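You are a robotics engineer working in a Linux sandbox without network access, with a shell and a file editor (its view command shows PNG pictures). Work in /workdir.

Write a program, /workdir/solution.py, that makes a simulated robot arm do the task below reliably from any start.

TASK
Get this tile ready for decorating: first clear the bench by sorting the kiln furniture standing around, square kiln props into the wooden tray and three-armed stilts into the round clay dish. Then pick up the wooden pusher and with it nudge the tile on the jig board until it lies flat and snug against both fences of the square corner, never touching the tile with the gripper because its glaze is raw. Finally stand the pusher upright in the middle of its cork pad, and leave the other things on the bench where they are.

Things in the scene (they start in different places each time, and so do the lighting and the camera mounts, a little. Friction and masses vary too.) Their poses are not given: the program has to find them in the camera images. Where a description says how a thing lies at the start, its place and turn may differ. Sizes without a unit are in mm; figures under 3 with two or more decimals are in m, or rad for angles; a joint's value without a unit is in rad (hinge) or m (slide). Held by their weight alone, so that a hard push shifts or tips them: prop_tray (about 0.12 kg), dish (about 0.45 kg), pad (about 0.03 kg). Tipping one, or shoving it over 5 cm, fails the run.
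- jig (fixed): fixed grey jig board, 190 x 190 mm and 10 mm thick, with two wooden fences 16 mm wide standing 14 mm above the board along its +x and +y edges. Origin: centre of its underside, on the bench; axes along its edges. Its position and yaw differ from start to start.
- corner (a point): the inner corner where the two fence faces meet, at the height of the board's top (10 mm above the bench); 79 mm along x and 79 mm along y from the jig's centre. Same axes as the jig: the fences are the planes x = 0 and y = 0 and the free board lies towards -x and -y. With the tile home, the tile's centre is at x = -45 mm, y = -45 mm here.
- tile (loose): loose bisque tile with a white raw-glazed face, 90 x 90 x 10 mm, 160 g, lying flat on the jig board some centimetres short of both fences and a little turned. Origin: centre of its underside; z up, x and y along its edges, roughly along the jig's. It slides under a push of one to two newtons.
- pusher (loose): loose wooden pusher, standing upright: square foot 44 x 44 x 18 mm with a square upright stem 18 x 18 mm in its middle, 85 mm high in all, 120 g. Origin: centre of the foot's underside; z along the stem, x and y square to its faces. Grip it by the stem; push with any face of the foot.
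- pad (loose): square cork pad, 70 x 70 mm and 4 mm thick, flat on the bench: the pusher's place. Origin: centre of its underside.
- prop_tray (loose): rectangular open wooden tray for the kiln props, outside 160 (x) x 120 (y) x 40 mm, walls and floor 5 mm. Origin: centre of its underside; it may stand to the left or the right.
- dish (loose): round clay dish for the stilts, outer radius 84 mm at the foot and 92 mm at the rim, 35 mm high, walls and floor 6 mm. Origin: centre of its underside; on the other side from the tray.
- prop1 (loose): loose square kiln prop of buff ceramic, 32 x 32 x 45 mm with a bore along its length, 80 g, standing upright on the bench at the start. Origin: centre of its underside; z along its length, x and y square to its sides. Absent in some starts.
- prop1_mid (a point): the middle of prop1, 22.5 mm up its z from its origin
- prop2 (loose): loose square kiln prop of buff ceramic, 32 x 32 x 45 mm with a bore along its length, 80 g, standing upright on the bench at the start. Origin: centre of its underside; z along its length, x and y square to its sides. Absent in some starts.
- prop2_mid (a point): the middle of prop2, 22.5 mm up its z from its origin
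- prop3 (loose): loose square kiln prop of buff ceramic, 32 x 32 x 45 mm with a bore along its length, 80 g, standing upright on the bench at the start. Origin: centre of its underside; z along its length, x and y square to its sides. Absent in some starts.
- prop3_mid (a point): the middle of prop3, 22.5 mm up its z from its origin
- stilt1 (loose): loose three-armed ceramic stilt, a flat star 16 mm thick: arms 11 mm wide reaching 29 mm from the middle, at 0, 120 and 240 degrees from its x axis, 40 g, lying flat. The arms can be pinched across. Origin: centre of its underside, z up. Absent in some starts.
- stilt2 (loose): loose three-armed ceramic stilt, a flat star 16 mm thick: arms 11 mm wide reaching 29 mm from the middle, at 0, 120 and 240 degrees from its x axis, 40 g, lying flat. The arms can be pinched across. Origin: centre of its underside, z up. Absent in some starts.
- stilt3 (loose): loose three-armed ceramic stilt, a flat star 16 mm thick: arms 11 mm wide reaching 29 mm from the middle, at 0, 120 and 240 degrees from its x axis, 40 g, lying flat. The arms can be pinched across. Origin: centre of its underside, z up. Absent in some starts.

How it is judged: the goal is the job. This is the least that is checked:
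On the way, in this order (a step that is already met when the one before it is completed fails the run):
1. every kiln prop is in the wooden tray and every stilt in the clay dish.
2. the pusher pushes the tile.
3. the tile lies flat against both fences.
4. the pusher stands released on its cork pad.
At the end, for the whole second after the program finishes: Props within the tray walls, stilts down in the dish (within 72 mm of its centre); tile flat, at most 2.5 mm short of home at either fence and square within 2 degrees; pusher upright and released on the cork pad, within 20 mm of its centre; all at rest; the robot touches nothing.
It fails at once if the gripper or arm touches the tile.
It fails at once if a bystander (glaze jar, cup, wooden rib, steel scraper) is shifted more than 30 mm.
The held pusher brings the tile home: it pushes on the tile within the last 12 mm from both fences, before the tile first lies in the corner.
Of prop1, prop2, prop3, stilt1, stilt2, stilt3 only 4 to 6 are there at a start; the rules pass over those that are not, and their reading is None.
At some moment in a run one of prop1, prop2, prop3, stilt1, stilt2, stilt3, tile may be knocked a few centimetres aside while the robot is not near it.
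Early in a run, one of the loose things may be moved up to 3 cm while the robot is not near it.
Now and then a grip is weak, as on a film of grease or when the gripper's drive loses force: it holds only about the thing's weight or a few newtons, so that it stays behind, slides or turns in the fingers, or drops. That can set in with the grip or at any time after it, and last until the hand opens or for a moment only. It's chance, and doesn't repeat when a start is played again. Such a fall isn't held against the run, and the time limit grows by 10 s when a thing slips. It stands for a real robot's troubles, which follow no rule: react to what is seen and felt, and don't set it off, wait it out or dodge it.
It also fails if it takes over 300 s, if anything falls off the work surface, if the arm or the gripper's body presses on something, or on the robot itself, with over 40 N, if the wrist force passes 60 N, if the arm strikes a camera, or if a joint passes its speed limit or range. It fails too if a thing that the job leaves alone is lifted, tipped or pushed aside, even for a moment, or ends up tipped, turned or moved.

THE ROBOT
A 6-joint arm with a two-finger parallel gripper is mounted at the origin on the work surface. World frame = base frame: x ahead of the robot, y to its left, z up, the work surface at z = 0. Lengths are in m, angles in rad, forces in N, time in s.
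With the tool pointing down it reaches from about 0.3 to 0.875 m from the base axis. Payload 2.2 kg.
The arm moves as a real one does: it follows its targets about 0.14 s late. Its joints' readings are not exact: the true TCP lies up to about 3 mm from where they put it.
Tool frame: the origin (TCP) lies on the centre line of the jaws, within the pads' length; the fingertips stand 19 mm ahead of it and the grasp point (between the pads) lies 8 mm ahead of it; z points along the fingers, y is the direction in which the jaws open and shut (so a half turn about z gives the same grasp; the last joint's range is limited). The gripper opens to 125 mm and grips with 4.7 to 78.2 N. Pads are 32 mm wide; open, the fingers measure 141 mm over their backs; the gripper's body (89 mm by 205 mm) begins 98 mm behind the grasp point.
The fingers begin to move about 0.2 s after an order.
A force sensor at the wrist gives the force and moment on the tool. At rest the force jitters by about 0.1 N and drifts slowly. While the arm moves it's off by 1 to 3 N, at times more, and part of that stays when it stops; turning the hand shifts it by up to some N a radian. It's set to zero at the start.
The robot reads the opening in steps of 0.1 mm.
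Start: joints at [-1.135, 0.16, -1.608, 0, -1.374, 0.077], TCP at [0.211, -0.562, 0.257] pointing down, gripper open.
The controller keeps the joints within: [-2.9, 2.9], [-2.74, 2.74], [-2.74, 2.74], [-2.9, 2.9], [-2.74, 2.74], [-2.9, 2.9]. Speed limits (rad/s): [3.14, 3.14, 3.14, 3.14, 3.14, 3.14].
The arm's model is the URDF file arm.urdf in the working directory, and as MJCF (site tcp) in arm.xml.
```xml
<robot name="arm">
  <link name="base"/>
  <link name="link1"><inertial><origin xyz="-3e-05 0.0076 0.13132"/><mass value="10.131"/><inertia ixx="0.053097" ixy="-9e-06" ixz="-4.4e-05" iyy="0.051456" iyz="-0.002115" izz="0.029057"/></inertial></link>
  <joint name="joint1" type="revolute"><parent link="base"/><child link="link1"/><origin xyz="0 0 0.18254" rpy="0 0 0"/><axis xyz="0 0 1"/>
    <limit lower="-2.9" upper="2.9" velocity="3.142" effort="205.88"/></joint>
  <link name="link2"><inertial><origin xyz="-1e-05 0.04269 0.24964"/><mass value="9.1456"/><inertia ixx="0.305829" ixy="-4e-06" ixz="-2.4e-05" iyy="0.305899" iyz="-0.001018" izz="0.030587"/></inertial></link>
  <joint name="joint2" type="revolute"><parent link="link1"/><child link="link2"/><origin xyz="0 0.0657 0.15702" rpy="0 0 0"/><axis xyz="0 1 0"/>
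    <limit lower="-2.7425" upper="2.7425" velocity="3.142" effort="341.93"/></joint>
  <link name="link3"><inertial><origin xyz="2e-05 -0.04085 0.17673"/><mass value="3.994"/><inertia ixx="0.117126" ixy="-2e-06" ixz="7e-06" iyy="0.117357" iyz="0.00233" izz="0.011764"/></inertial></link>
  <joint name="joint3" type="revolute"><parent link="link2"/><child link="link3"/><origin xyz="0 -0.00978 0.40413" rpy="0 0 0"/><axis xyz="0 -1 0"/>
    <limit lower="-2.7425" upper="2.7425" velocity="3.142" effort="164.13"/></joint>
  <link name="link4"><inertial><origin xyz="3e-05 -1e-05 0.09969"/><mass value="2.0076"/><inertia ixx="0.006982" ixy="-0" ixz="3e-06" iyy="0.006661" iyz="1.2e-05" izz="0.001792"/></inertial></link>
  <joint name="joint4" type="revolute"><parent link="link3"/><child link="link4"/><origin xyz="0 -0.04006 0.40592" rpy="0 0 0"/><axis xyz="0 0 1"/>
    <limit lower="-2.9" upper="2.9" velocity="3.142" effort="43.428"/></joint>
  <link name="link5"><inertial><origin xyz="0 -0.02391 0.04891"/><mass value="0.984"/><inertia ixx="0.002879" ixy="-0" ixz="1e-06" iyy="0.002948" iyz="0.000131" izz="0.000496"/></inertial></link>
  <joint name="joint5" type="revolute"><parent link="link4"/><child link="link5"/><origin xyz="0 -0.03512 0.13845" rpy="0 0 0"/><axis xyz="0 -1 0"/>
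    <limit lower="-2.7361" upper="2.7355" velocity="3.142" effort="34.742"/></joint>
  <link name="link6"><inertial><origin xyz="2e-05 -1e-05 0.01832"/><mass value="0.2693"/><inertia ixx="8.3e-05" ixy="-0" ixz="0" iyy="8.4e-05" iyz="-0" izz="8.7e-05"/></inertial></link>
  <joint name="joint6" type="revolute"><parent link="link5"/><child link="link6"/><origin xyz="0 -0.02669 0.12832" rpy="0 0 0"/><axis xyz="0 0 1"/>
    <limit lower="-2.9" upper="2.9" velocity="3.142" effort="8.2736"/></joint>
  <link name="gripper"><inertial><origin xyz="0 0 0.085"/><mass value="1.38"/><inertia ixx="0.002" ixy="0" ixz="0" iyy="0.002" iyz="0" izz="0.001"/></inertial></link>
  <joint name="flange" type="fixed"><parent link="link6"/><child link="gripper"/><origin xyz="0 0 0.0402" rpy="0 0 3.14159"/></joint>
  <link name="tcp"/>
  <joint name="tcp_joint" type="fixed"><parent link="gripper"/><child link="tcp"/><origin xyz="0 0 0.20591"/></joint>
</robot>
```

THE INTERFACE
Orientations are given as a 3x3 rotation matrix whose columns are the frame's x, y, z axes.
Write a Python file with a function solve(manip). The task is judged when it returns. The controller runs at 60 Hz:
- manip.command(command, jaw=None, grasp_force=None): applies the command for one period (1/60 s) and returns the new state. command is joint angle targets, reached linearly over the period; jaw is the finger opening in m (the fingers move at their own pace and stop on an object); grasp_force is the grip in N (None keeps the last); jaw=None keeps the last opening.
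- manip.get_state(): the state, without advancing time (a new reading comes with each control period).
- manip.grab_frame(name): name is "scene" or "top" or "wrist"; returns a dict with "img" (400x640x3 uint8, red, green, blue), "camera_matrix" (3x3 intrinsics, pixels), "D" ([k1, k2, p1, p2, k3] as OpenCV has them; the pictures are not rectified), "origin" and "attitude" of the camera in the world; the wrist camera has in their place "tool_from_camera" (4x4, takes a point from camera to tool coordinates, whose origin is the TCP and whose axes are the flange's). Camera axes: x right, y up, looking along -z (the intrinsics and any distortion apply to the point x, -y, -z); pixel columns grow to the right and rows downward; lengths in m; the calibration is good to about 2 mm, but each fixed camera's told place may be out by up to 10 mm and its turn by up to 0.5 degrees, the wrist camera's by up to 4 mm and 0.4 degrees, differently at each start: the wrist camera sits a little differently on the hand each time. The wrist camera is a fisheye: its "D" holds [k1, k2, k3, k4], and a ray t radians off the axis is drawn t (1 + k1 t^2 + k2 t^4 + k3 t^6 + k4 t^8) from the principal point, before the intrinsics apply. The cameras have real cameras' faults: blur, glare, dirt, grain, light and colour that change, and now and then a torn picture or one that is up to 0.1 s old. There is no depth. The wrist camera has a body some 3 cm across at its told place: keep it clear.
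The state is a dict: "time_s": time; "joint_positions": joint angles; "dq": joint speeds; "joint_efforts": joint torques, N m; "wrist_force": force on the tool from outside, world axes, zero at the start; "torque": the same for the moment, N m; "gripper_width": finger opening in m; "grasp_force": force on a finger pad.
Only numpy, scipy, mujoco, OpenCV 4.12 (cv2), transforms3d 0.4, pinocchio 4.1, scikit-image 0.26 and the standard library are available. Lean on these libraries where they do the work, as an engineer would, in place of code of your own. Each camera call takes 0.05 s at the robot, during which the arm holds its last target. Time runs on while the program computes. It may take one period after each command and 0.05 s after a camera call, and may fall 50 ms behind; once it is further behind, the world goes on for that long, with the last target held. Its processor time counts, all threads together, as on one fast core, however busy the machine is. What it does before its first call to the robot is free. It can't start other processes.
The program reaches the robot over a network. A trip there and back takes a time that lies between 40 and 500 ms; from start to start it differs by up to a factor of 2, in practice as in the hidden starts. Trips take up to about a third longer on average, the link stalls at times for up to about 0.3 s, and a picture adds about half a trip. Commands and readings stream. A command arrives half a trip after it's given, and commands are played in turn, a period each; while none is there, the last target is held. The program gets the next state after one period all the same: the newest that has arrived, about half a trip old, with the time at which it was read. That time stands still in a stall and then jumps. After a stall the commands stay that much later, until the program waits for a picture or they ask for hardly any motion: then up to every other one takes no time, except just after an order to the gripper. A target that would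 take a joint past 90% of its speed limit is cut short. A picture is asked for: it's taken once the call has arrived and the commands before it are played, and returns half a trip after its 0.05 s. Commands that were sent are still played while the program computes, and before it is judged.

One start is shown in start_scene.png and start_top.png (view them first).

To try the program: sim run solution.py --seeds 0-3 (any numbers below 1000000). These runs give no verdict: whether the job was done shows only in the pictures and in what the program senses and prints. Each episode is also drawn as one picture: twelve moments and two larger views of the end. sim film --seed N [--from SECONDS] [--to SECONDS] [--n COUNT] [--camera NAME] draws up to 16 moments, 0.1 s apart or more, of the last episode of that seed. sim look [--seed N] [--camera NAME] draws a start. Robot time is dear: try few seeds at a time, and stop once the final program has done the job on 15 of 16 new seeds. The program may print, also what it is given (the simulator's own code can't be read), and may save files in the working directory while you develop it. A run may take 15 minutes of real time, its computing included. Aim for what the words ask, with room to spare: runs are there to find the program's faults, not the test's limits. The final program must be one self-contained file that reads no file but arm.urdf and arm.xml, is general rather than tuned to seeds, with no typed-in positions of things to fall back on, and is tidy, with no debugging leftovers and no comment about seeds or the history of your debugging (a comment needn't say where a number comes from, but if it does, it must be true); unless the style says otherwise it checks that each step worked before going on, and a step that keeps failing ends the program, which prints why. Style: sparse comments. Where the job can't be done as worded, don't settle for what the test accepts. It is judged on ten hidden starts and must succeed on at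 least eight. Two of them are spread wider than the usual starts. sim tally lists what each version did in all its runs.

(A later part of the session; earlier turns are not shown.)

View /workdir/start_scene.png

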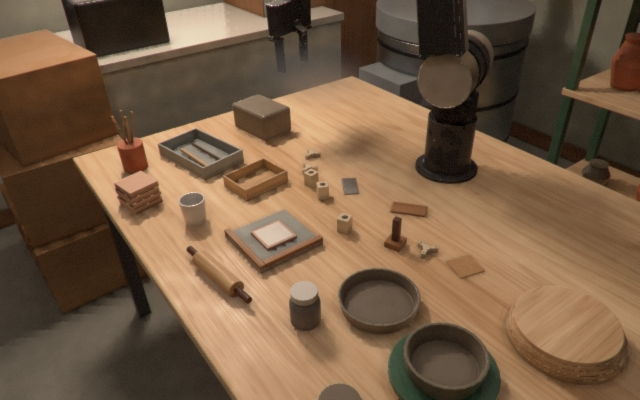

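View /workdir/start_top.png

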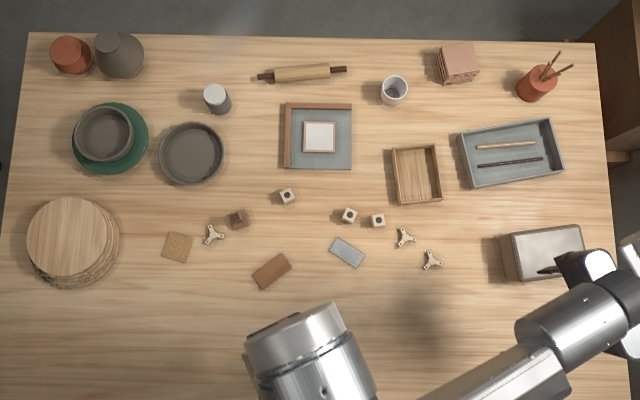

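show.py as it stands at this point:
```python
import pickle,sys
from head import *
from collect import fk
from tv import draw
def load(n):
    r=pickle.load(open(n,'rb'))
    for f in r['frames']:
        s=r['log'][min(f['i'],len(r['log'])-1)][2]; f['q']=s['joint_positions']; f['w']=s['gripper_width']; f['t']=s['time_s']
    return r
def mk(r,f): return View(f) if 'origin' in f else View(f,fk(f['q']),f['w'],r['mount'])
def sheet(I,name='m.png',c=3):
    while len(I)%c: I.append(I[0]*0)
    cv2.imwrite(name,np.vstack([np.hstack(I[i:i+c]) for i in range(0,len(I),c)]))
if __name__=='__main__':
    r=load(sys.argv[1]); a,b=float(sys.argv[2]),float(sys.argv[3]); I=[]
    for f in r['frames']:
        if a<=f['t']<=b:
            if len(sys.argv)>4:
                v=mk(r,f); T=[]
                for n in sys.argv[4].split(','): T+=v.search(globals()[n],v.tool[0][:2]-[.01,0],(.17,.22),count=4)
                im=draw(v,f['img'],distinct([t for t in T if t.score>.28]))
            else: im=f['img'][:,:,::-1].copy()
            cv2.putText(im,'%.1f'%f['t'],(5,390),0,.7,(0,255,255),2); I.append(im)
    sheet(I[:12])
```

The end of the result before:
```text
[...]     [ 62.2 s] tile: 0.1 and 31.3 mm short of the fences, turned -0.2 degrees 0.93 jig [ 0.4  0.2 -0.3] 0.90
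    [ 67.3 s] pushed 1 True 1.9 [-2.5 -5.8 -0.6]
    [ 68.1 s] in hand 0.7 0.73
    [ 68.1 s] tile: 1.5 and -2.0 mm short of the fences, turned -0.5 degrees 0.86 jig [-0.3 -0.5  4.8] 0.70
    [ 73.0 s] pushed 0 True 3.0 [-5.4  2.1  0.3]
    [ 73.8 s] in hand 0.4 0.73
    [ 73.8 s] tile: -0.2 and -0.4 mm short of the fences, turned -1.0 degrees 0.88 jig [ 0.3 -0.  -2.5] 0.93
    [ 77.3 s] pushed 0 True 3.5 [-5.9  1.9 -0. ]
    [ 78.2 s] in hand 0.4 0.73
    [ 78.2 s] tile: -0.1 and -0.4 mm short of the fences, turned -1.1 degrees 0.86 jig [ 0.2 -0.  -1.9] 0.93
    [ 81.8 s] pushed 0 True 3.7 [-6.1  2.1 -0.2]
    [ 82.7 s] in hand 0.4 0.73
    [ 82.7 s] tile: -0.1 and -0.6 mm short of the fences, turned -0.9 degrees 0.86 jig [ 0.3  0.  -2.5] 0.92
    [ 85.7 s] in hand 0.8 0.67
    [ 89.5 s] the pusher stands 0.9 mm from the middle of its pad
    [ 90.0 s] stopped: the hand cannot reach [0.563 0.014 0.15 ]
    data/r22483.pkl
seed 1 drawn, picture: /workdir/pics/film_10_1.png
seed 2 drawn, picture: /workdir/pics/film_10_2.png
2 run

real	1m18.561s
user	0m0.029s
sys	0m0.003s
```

```bash
cd /workdir; cat > t3.py <<'E'
from show import *
np.set_printoptions(precision=1,suppress=True,linewidth=150)
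r=load(sys.argv[1]); I=[]; jig=Thing(JIG,dict(r['things'])['jig'])
for f in r['frames']:
    if float(sys.argv[2])<f['t']<float(sys.argv[3]):
        v=mk(r,f); T=v.search(TILE,jig.xy,.075,.01)[:1]; im=draw(v,f['img'],T+[jig]); cv2.putText(im,'%.1f'%f['t'],(5,390),0,.7,(0,255,255),2); I.append(im)
sheet(I[:12])
E
python t3.py data/r22483.pkl 39 84; cat > t4.py <<'E'
from show import *
np.set_printoptions(precision=1,suppress=True,linewidth=150)
r=load(sys.argv[1]); jig=Thing(JIG,dict(r['things'])['jig'])
for q,k,s in [l for l in r['log'] if float(sys.argv[2])<l[2]['time_s']<float(sys.argv[3])][::int(sys.argv[4])]:
    a=fk(q)[0]; b=fk(s['joint_positions'])[0]
    print('%.2f'%s['time_s'],jig.to_local(a[:2])*1e3,jig.to_local(b[:2])*1e3,round(b[2]*1e3,1),s['wrist_force'],round(s['grasp_force'],1),round(s['gripper_width']*1e3,1))
E
python t4.py data/r22483.pkl 42 51 15;  python t4.py data/r22483.pkl 59 68 12; python t4.py data/r22483.pkl 25 35 12
```

View /workdir/m.png

```text
42.02 [-51.3 -11.1] [-52.1 -11.1] 62.6 [-1.1  0.2 -0.9] 20.9 17.9
42.27 [-50.6 -11.1] [-51.3 -11.1] 62.5 [-1.  -0.1 -0.4] 20.9 17.9
42.52 [-49.8 -11.1] [-50.5 -11.1] 62.5 [-0.8  0.1 -0.1] 20.9 17.9
42.77 [-49.1 -11.1] [-49.7 -11.1] 62.5 [-1.1  0.2 -0. ] 20.9 17.9
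43.02 [-48.3 -11.1] [-49.  -11.1] 62.5 [-1.  -0.   0.4] 20.9 17.9
43.27 [-47.6 -11.1] [-48.2 -11.1] 62.5 [-1.1  0.2  0.3] 20.9 17.9
43.52 [-46.8 -11.1] [-47.5 -11.1] 62.5 [-0.9  0.3  0.7] 20.9 17.9
43.77 [-46.1 -11.1] [-46.8 -11.1] 62.5 [-1.   0.4  0.9] 20.9 17.9
44.02 [-45.3 -11.1] [-46.1 -11.1] 62.5 [-0.8 -0.   0.8] 20.9 17.9
44.27 [-44.6 -11.1] [-45.7 -11.1] 62.5 [-1.1  0.3  0.8] 20.9 17.9
44.52 [-43.8 -11.1] [-45.  -11.1] 62.5 [-1.2  0.   1. ] 20.9 17.9
44.76 [-43.1 -11.1] [-44.2 -11.2] 62.5 [-1.   0.4  1.2] 20.9 17.9
45.02 [-42.3 -11.1] [-43.5 -11.2] 62.5 [-1.7  0.3  1. ] 20.9 17.9
45.27 [-41.6 -11.1] [-42.7 -11.2] 62.5 [-1.5  0.3  1.1] 20.9 17.9
45.49 [-40.8 -11.1] [-42.1 -11.2] 62.5 [-1.3  0.4  0.9] 20.9 17.9
45.77 [-40.1 -11.1] [-41.2 -11.2] 62.5 [-1.3  0.1  1.2] 20.9 17.9
46.02 [-39.3 -11.1] [-40.5 -11.2] 62.5 [-1.4  0.3  1.2] 20.9 17.9
46.27 [-38.6 -11.1] [-39.7 -11.2] 62.5 [-1.2  0.2  1.1] 20.9 17.9
46.52 [-37.8 -11.1] [-39.  -11.2] 62.5 [-1.2  0.2  1.2] 20.9 17.9
46.77 [-37.1 -11.1] [-38.3 -11.2] 62.5 [-1.4  0.4  1.1] 20.9 17.9
47.02 [-36.3 -11.1] [-37.5 -11.2] 62.5 [-0.9  0.1  1.2] 20.9 17.9
47.26 [-35.6 -11.1] [-36.8 -11.2] 62.5 [-1.4  0.2  1.1] 20.9 17.9
47.52 [-34.8 -11.1] [-36.  -11.2] 62.5 [-1.5 -0.   1.4] 20.9 17.9
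47.77 [-34.1 -11.1] [-35.2 -11.2] 62.5 [-1.3  0.2  1.3] 20.9 17.9
48.02 [-33.3 -11.1] [-34.5 -11.2] 62.5 [-0.9  0.1  1.3] 20.9 17.9
48.27 [-32.6 -11.1] [-33.7 -11.2] 62.5 [-1.2  0.2  1.5] 20.9 17.9
48.52 [-31.8 -11.1] [-33.  -11.2] 62.5 [-0.8  0.2  1.6] 20.9 17.9
48.75 [-31.1 -11.1] [-32.3 -11.2] 62.5 [-0.8  0.3  1.2] 20.9 17.9
49.01 [-30.3 -11.1] [-31.5 -11.2] 62.5 [-1.2  0.4  1.5] 20.9 17.9
49.25 [-29.6 -11.1] [-30.8 -11.2] 62.5 [-1.2  0.2  1.2] 20.9 17.9
49.50 [-28.8 -11.1] [-30.1 -11.1] 62.5 [-1.   0.1  1. ] 20.9 17.9
49.77 [-28.1 -11.1] [-29.2 -11.1] 62.5 [-1.1  0.6  1.2] 20.9 17.9
50.02 [-32.8 -11.1] [-28.5 -11.1] 62.5 [-1.1 -0.1  1.2] 20.9 17.9
50.27 [-52.  -11.1] [-28.1 -11.1] 62.5 [ 0.2  0.4 -0.1] 20.9 17.9
50.52 [-52.9 -11.1] [-45.7 -12.2] 62.3 [ 0.1  0.4 -1.4] 20.9 17.9
50.94 [-52.9 -11.1] [-52.5 -11.1] 62.7 [ 0.1  0.  -1.6] 20.9 17.9
59.01 [-36.9   4.1] [-37.2   4.8] 62.5 [-0.1  0.1 -1.7] 40.0 17.8
59.20 [-36.3   4.1] [-37.    4.3] 62.5 [-0.3  0.3 -1.6] 40.0 17.8
59.41 [-35.7   4.1] [-36.3   4.1] 62.5 [-0.3 -0.1 -1.6] 40.0 17.8
59.61 [-35.1   4.1] [-35.7   4. ] 62.5 [ 0.  -0.  -1.1] 40.0 17.8
59.79 [-34.5   4.1] [-35.2   4. ] 62.5 [-0.   0.1 -1.4] 40.0 17.8
60.00 [-33.9   4.1] [-34.6   4. ] 62.5 [ 0.1  0.3 -1.3] 40.0 17.8
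60.20 [-33.3   4.1] [-34.   4.] 62.5 [-0.5  0.1 -1.4] 40.0 17.8
60.41 [-32.7   4.1] [-33.4   4. ] 62.5 [-0.5  0.1 -1.2] 40.0 17.8
60.59 [-32.1   4.1] [-33.1   4. ] 62.4 [-0.8  0.3 -1.4] 40.0 17.8
60.81 [-31.5   4.1] [-32.9   4. ] 62.3 [-1.8  0.5 -1.1] 40.0 17.8
61.01 [-30.9   4.1] [-32.7   4. ] 62.1 [-3.1  1.1 -1.1] 40.0 17.8
61.20 [-30.3   4.1] [-32.5   4.1] 62.0 [-4.6  1.6 -0.5] 40.0 17.8
61.41 [-29.8   4.1] [-32.4   4. ] 61.9 [-5.7  1.9 -0.3] 40.0 17.8
61.61 [-37.8   4. ] [-32.4   3.9] 61.8 [-6.1  2.1 -0.1] 40.0 17.8
61.81 [-41.    4.1] [-33.4   3.1] 63.2 [ 0.3 -0.3 -1.3] 40.0 17.8
61.99 [-41.    4.1] [-39.1   3.4] 63.4 [-0.3 -0.2 -1.7] 40.0 17.8
62.38 [-40.9   4. ] [-40.5   3.9] 62.5 [ 0.1  0.2 -1.4] 40.0 17.8
62.58 [-40.2  -0.1] [-40.6   4. ] 62.5 [ 0.3  0.2 -1.2] 40.0 17.8
62.77 [-40.2 -12.8] [-40.2   2.1] 62.5 [ 0.6  0.9 -1.4] 40.0 17.8
62.98 [-40.2 -31.4] [-40.4 -10.6] 62.5 [-0.6  1.8 -1.6] 40.0 17.8
63.17 [-40.2 -53.6] [-40.5 -28.4] 62.6 [ 0.3  0.3 -1.2] 40.0 17.8
63.37 [-34.  -71.2] [-40.3 -45.7] 62.6 [-0.4  0.7 -1.7] 40.0 17.8
63.58 [-11.  -71.4] [-38.8 -67.9] 62.4 [-1.4 -0.7 -1. ] 40.0 17.8
63.77 [  9.4 -71.4] [-18.7 -71.3] 62.6 [-0.7  0.3 -1.8] 40.0 17.8
63.97 [ 24.9 -71.4] [  2.3 -71.1] 61.8 [-0.6  0.5 -1.1] 40.0 17.8
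64.17 [ 33.2 -71.4] [ 20.1 -71.3] 62.0 [-0.5  0.6 -1.3] 40.0 17.8
64.38 [ 34.2 -71.4] [ 30.8 -71.4] 62.2 [ 0.1 -0.2 -1.4] 40.0 17.8
64.56 [ 34.2 -70.7] [ 33.7 -71.4] 62.4 [-0.2 -0.3 -1.7] 40.0 17.8
64.78 [ 34.2 -65.2] [ 34.1 -71.4] 62.6 [-0.1 -0.  -1.1] 40.0 17.8
64.95 [ 34.2 -56.1] [ 34.3 -67.8] 62.5 [-0.5 -0.3 -1.2] 40.0 17.8
65.17 [ 34.2 -46.4] [ 34.3 -57.6] 62.5 [-1.2 -1.  -1.5] 40.0 17.8
65.38 [ 34.2 -38.7] [ 34.3 -47.5] 62.5 [-1.8 -1.3 -1.6] 40.0 17.8
65.58 [ 34.2 -35.8] [ 34.2 -39.4] 62.5 [-0.8  0.1 -1.3] 40.0 17.8
65.77 [ 34.2 -35.7] [ 34.2 -36.1] 62.5 [ 0.3 -0.1 -1.2] 40.0 17.8
65.97 [ 34.2 -35.1] [ 34.2 -35.9] 62.5 [-0.1 -0.3 -1.7] 40.0 17.8
66.17 [ 34.2 -34.5] [ 34.2 -35.2] 62.5 [-0.2 -0.4 -1.8] 40.0 17.8
66.37 [ 34.2 -33.9] [ 34.3 -34.5] 62.5 [-0.2 -0.4 -1.9] 40.0 17.8
66.58 [ 34.2 -33.3] [ 34.3 -33.9] 62.5 [-0.1 -0.6 -1.5] 40.0 17.8
66.78 [ 34.2 -32.7] [ 34.1 -33.7] 62.5 [-0.7 -1.5 -1.2] 40.0 17.8
66.97 [ 34.2 -32.1] [ 34.  -33.6] 62.5 [-1.5 -3.3 -0.9] 40.0 17.8
67.17 [ 34.2 -31.5] [ 33.8 -33.4] 62.4 [-2.3 -4.5 -0.8] 40.0 17.8
67.38 [ 34.2 -31.3] [ 33.8 -33.3] 62.4 [-2.8 -6.2 -0.4] 40.0 17.8
67.57 [ 34.2 -40.6] [ 33.8 -33.2] 62.5 [-2.9 -6.7 -0.3] 40.0 17.8
67.78 [ 34.2 -41. ] [ 34.7 -36.2] 62.6 [-0.1 -1.1 -1.5] 40.0 17.8
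25.01 [-327.3  210.5] [-326.4  211.6] 134.1 [-0.1  1.   1.2] 0.0 40.1
25.22 [-327.3  210.5] [-326.9  211. ] 110.0 [ 0.8  1.4 -1.1] 0.0 40.0
25.42 [-327.3  210.6] [-325.6  212.7] 88.2 [1.1 1.3 1.4] 0.0 40.0
25.62 [-327.3  210.6] [-327.7  209.9] 56.4 [-0.3  0.6 -1.2] 0.0 40.0
25.82 [-327.3  210.6] [-326.9  211. ] 49.8 [-0.   0.4  0. ] 0.0 40.0
26.00 [-327.3  210.6] [-326.8  211.1] 49.7 [0.2 0.1 0.2] 0.0 24.9
26.22 [-327.3  210.6] [-326.8  211. ] 49.7 [-0.1 -0.3  2.1] 40.0 17.8
26.37 [-327.3  210.6] [-326.9  211. ] 49.4 [0.1 0.1 0.5] 10.4 17.9
26.83 [-327.3  210.6] [-327.1  210.8] 49.0 [0.  0.2 0.9] 10.4 17.9
27.02 [-327.3  210.5] [-327.1  210.8] 49.0 [-0.1 -0.   0.7] 10.4 17.9
27.23 [-327.3  210.6] [-329.   208.4] 52.9 [ 0.1 -0.8 -2.7] 10.4 17.9
27.43 [-327.3  210.6] [-327.2  210.8] 65.2 [-0.9  0.1 -0.1] 10.4 17.9
27.63 [-327.3  210.6] [-327.5  210.5] 66.7 [-0.  -0.3 -1.2] 10.4 17.9
28.01 [-327.3  210.6] [-327.5  210.4] 66.8 [-0.1 -0.2 -0.9] 10.4 17.9
28.36 [-327.3  210.6] [-327.5  210.5] 66.9 [-0.2 -0.1 -1. ] 10.4 17.9
28.58 [-327.3  210.6] [-327.5  210.5] 66.9 [ 0.  -0.2 -0.9] 12.0 17.9
28.76 [-327.3  210.6] [-327.4  210.5] 66.9 [-1.1 -0.3  3.8] 12.0 17.9
28.96 [-327.3  210.6] [-327.3  210.6] 66.9 [-6.3 -2.6 24.5] 12.0 17.9
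29.18 [-327.3  210.6] [-326.8  211. ] 66.1 [-6.2 -2.8 24.7] 12.0 17.9
29.38 [-327.3  210.6] [-326.6  211.7] 63.5 [-1.6 -0.5 -1. ] 0.0 27.3
29.58 [-327.3  210.6] [-326.8  211.4] 62.8 [-0.4  0.1 -0.2] 0.0 49.5
29.77 [-327.3  210.6] [-327.1  210.8] 62.3 [-0.4  0.1 -0.1] 0.0 50.1
29.98 [-327.3  210.5] [-330.4  206.3] 72.9 [-1.6 -2.8 -3.9] 0.0 50.1
30.18 [-327.3  210.6] [-327.1  210.8] 127.9 [-1.4  1.3  1.4] 0.0 50.1
30.38 [-327.3  210.6] [-327.2  210.7] 148.2 [ 0.1 -0.7  0.3] 0.0 50.1
30.58 [-327.3  210.6] [-327.9  209.7] 148.7 [ 0.4 -0.1 -0.2] 0.0 75.5
30.63 [-327.3  210.6] [-327.8  209.9] 148.9 [-0.7 -0.  -0.1] 0.0 88.8
31.27 [-327.3  210.5] [-327.3  210.6] 149.9 [ 0.1 -0.2 -0.2] 0.0 100.0
31.48 [-328.9  209.6] [-327.3  210.6] 149.9 [-0.5 -0.2 -0.1] 0.0 98.0
31.68 [-328.9  209.6] [-328.6  208.9] 137.6 [-0.5 -1.1 -0.9] 0.0 48.5
31.87 [-328.9  209.6] [-328.1  209.6] 135.4 [0.  0.  0.3] 0.0 40.1
32.08 [-328.9  209.6] [-327.9  210.7] 119.7 [ 0.3 -0.2  0.6] 0.0 40.0
32.28 [-328.9  209.6] [-328.9  209.4] 81.5 [0.8 0.3 0. ] 0.0 40.0
32.48 [-328.9  209.6] [-329.9  207.9] 53.4 [-0.4 -0.1 -1.2] 0.0 40.0
32.68 [-328.9  209.6] [-328.5  209.9] 49.6 [-0.1 -0.1  0.3] 0.0 40.0
32.88 [-328.9  209.6] [-328.5  210.2] 49.6 [-0.2  0.1  0.1] 0.0 35.5
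33.08 [-328.9  209.6] [-328.6  210. ] 49.4 [-0.1 -0.3  1.1] 40.0 17.8
33.28 [-328.9  209.6] [-328.6  210. ] 49.4 [-0.1  0.3  1. ] 20.9 17.9
33.64 [-328.9  209.6] [-328.7  209.9] 49.3 [0.1 0.3 2. ] 20.9 17.9
33.86 [-328.9  209.6] [-328.9  209.8] 49.0 [-0.1  0.3  1.9] 20.9 17.9
34.06 [-328.9  209.6] [-330.4  208. ] 49.6 [ 0.2 -0.2 -1.6] 20.9 17.9
34.26 [-328.9  209.6] [-329.6  209.1] 62.6 [ 1.6 -0.2 -0.5] 20.9 17.9
34.45 [-328.9  209.6] [-329.4  209.5] 66.5 [-0.  -0.1 -1.6] 20.9 17.9
34.87 [-328.9  209.6] [-329.1  209.7] 66.9 [-0.1 -0.1 -1.5] 20.9 17.9
```

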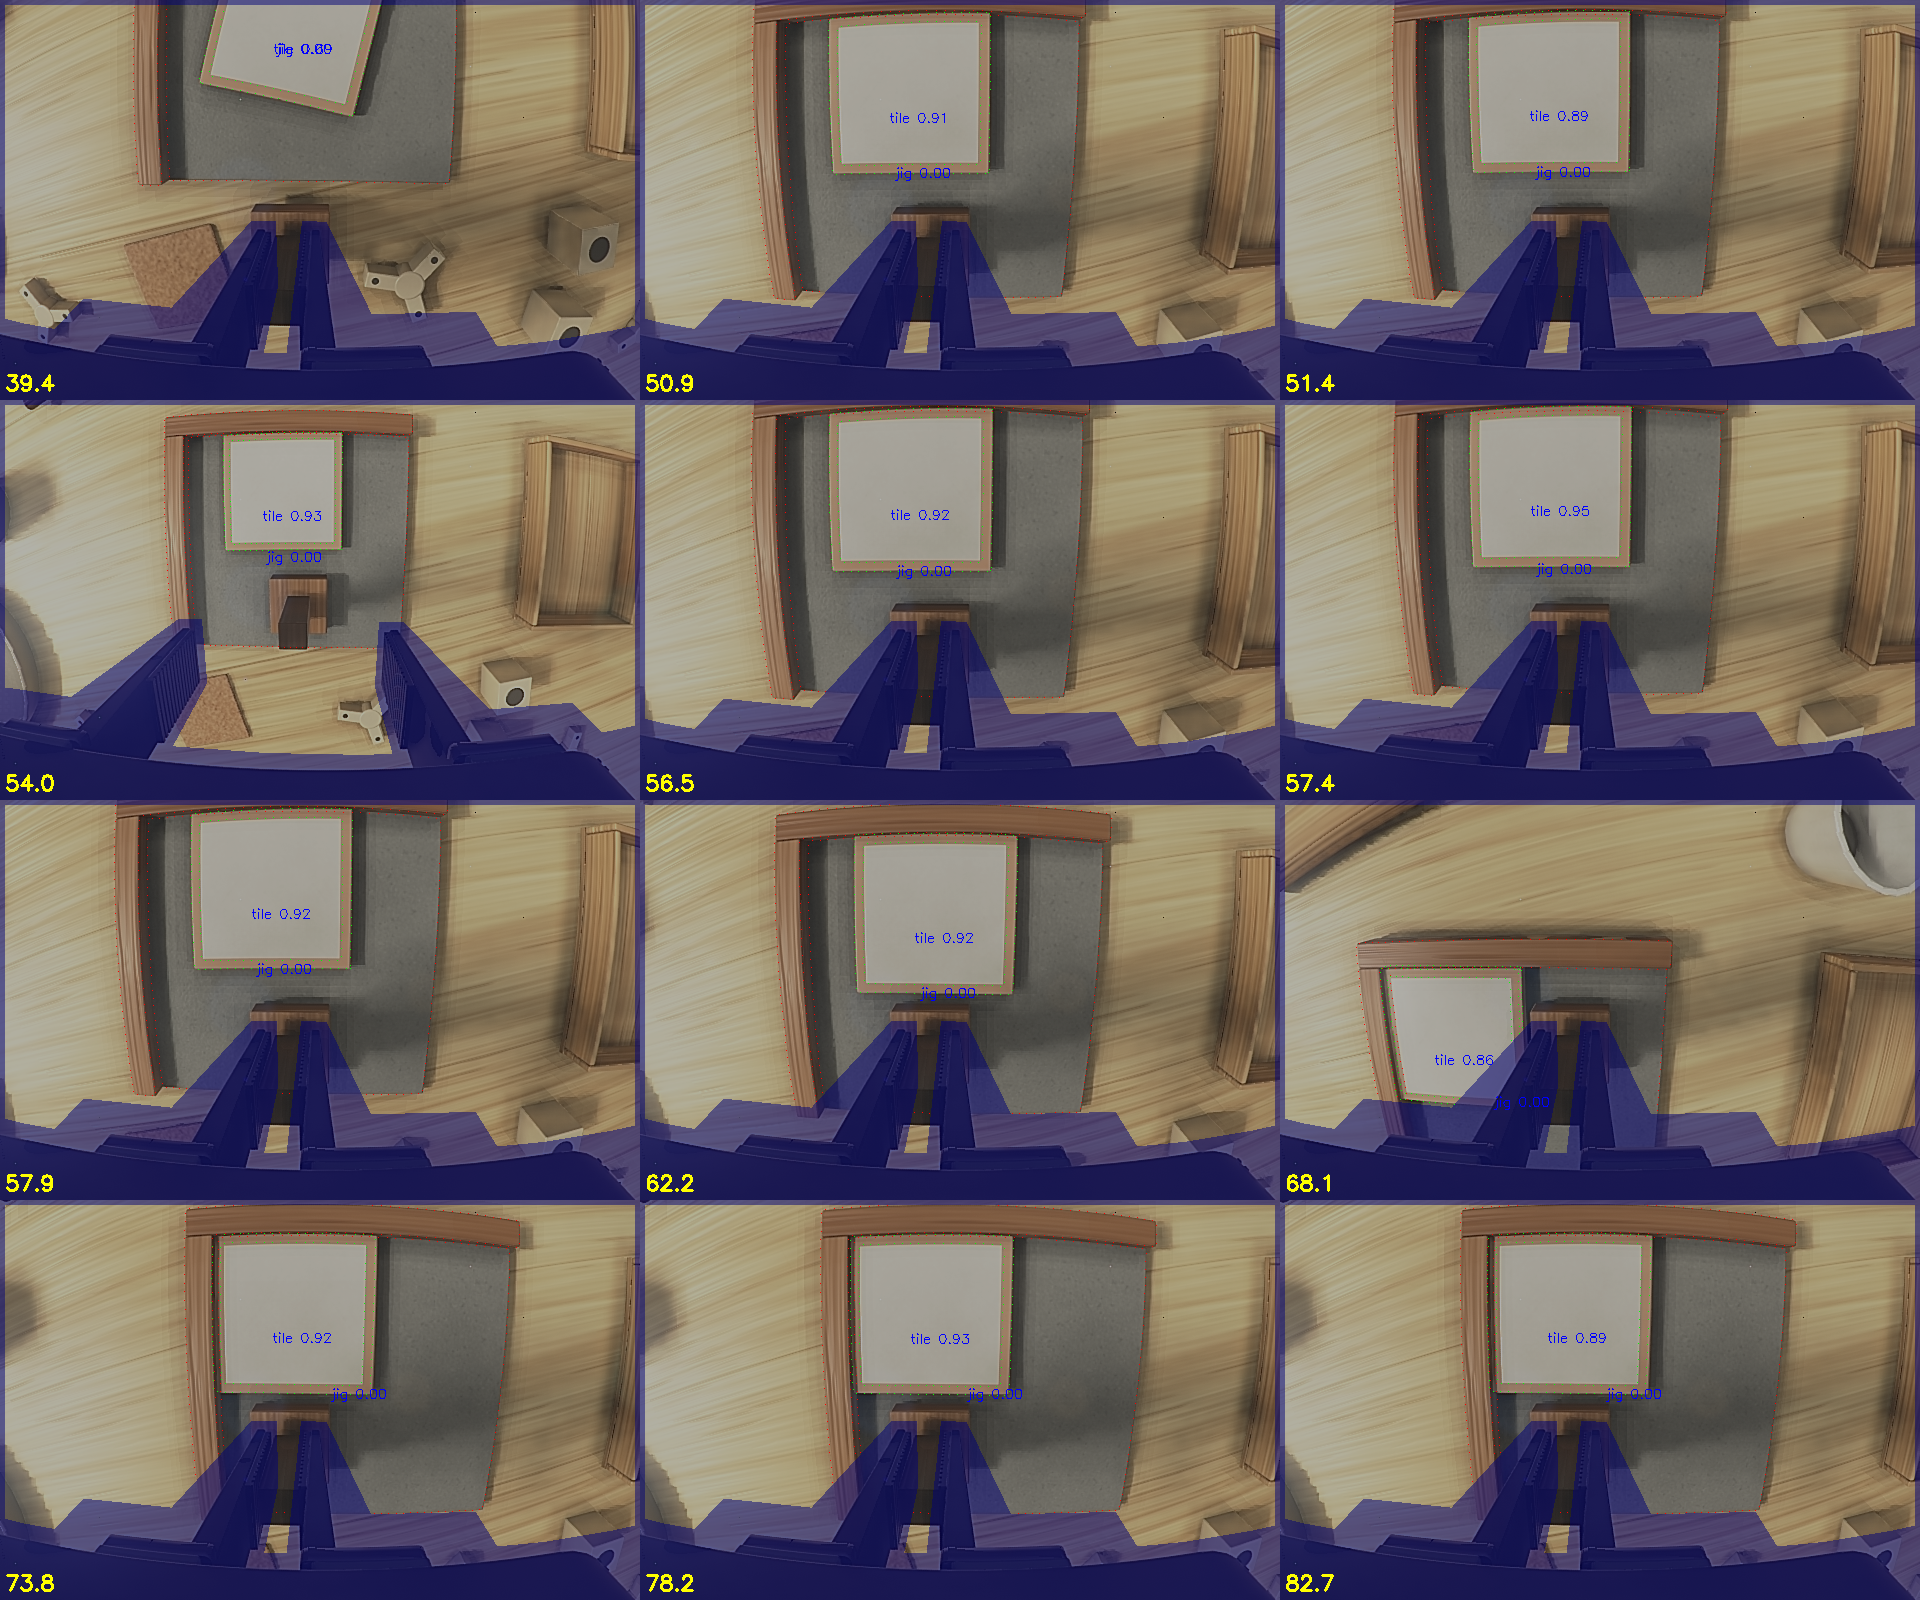

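```bash
cd /workdir; cat > t5.py <<'E'
from show import *
def ortho(v,img,t,z,half=.06,res=.00015):
    g=half-np.arange(int(2*half/res))*res; X,Y=np.meshgrid(g,g,indexing='ij')
    P=t.to_world(np.c_[X.ravel(),Y.ravel()]); uv=v.project(at_height(P,z)).reshape(*X.shape,2).astype('f')
    return cv2.remap(img[:,:,::-1].copy(),uv,None,cv2.INTER_CUBIC)
if __name__=='__main__':
  I=[]
  for n,ts in (('data/r22483.pkl',(54,82.7)),('data/r21005.pkl',(51.9,60.8))):
    r=load(n); jig=Thing(JIG,dict(r['things'])['jig'])
    for t in ts:
        f=min(r['frames'],key=lambda f:abs(f['t']-t)); v=mk(r,f); T=v.search(TILE,jig.xy,.075,.01)[0]
        T.pose[5]=jig.yaw+wrap(T.yaw-jig.yaw,np.pi/2)
        im=ortho(v,f['img'],T,.02)
        for ax in (0,1):
            p=np.log(im[300:500].mean(0)+20) if ax else np.log(im[:,300:500].mean(1)+20); d=np.linalg.norm(np.gradient(p@View.OPPONENT.T,axis=0),axis=1)
            from scipy.signal import find_peaks
            print(t,ax,[round(60-i*.15,1) for i in find_peaks(d,height=d.max()*.15,distance=6)[0]])
        for h in (45,40):
            for s in (-1,1):
                k=int(400+s*h/.15); im[k,::12]=(0,255,0); im[::12,k]=(0,255,0)
        I.append(im)
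  sheet(I,c=2)
E
python t5.py
```

View /workdir/m.png

```text
54 0 [np.float64(51.6), np.float64(48.0), np.float64(46.4), np.float64(45.0), np.float64(39.3), np.float64(-39.0), np.float64(-44.7), np.float64(-45.9)]
54 1 [np.float64(45.9), np.float64(45.0), np.float64(43.8), np.float64(39.3), np.float64(-39.1), np.float64(-43.5), np.float64(-45.3), np.float64(-48.9), np.float64(-53.6)]
82.7 0 [np.float64(47.0), np.float64(45.6), np.float64(44.7), np.float64(39.0), np.float64(-39.4), np.float64(-45.1), np.float64(-46.0), np.float64(-51.1), np.float64(-54.9), np.float64(-56.2)]
82.7 1 [np.float64(59.0), np.float64(57.0), np.float64(53.8), np.float64(51.0), np.float64(49.8), np.float64(48.8), np.float64(47.4), np.float64(46.0), np.float64(45.2), np.float64(44.1), np.float64(43.2), np.float64(42.0), np.float64(41.1), np.float64(38.0), np.float64(37.0), np.float64(-40.3), np.float64(-45.0), np.float64(-46.3), np.float64(-53.7)]
51.9 0 [np.float64(47.4), np.float64(46.5), np.float64(44.8), np.float64(39.3), np.float64(-39.1), np.float64(-43.6), np.float64(-44.7), np.float64(-45.6), np.float64(-51.1), np.float64(-52.0), np.float64(-53.8), np.float64(-54.8), np.float64(-56.2)]
51.9 1 [np.float64(46.6), np.float64(45.2), np.float64(43.2), np.float64(39.4), np.float64(-38.8), np.float64(-45.0), np.float64(-48.8)]
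60.8 0 [np.float64(59.8), np.float64(47.4), np.float64(46.0), np.float64(45.2), np.float64(40.4), np.float64(39.4), np.float64(-38.8), np.float64(-43.3), np.float64(-44.6), np.float64(-45.6)]
60.8 1 [np.float64(57.2), np.float64(55.4), np.float64(52.8), np.float64(51.4), np.float64(46.8), np.float64(45.0), np.float64(42.8), np.float64(40.5), np.float64(39.4), np.float64(-39.0), np.float64(-43.6), np.float64(-45.0), np.float64(-46.3), np.float64(-49.0), np.float64(-50.6), np.float64(-51.8)]
```

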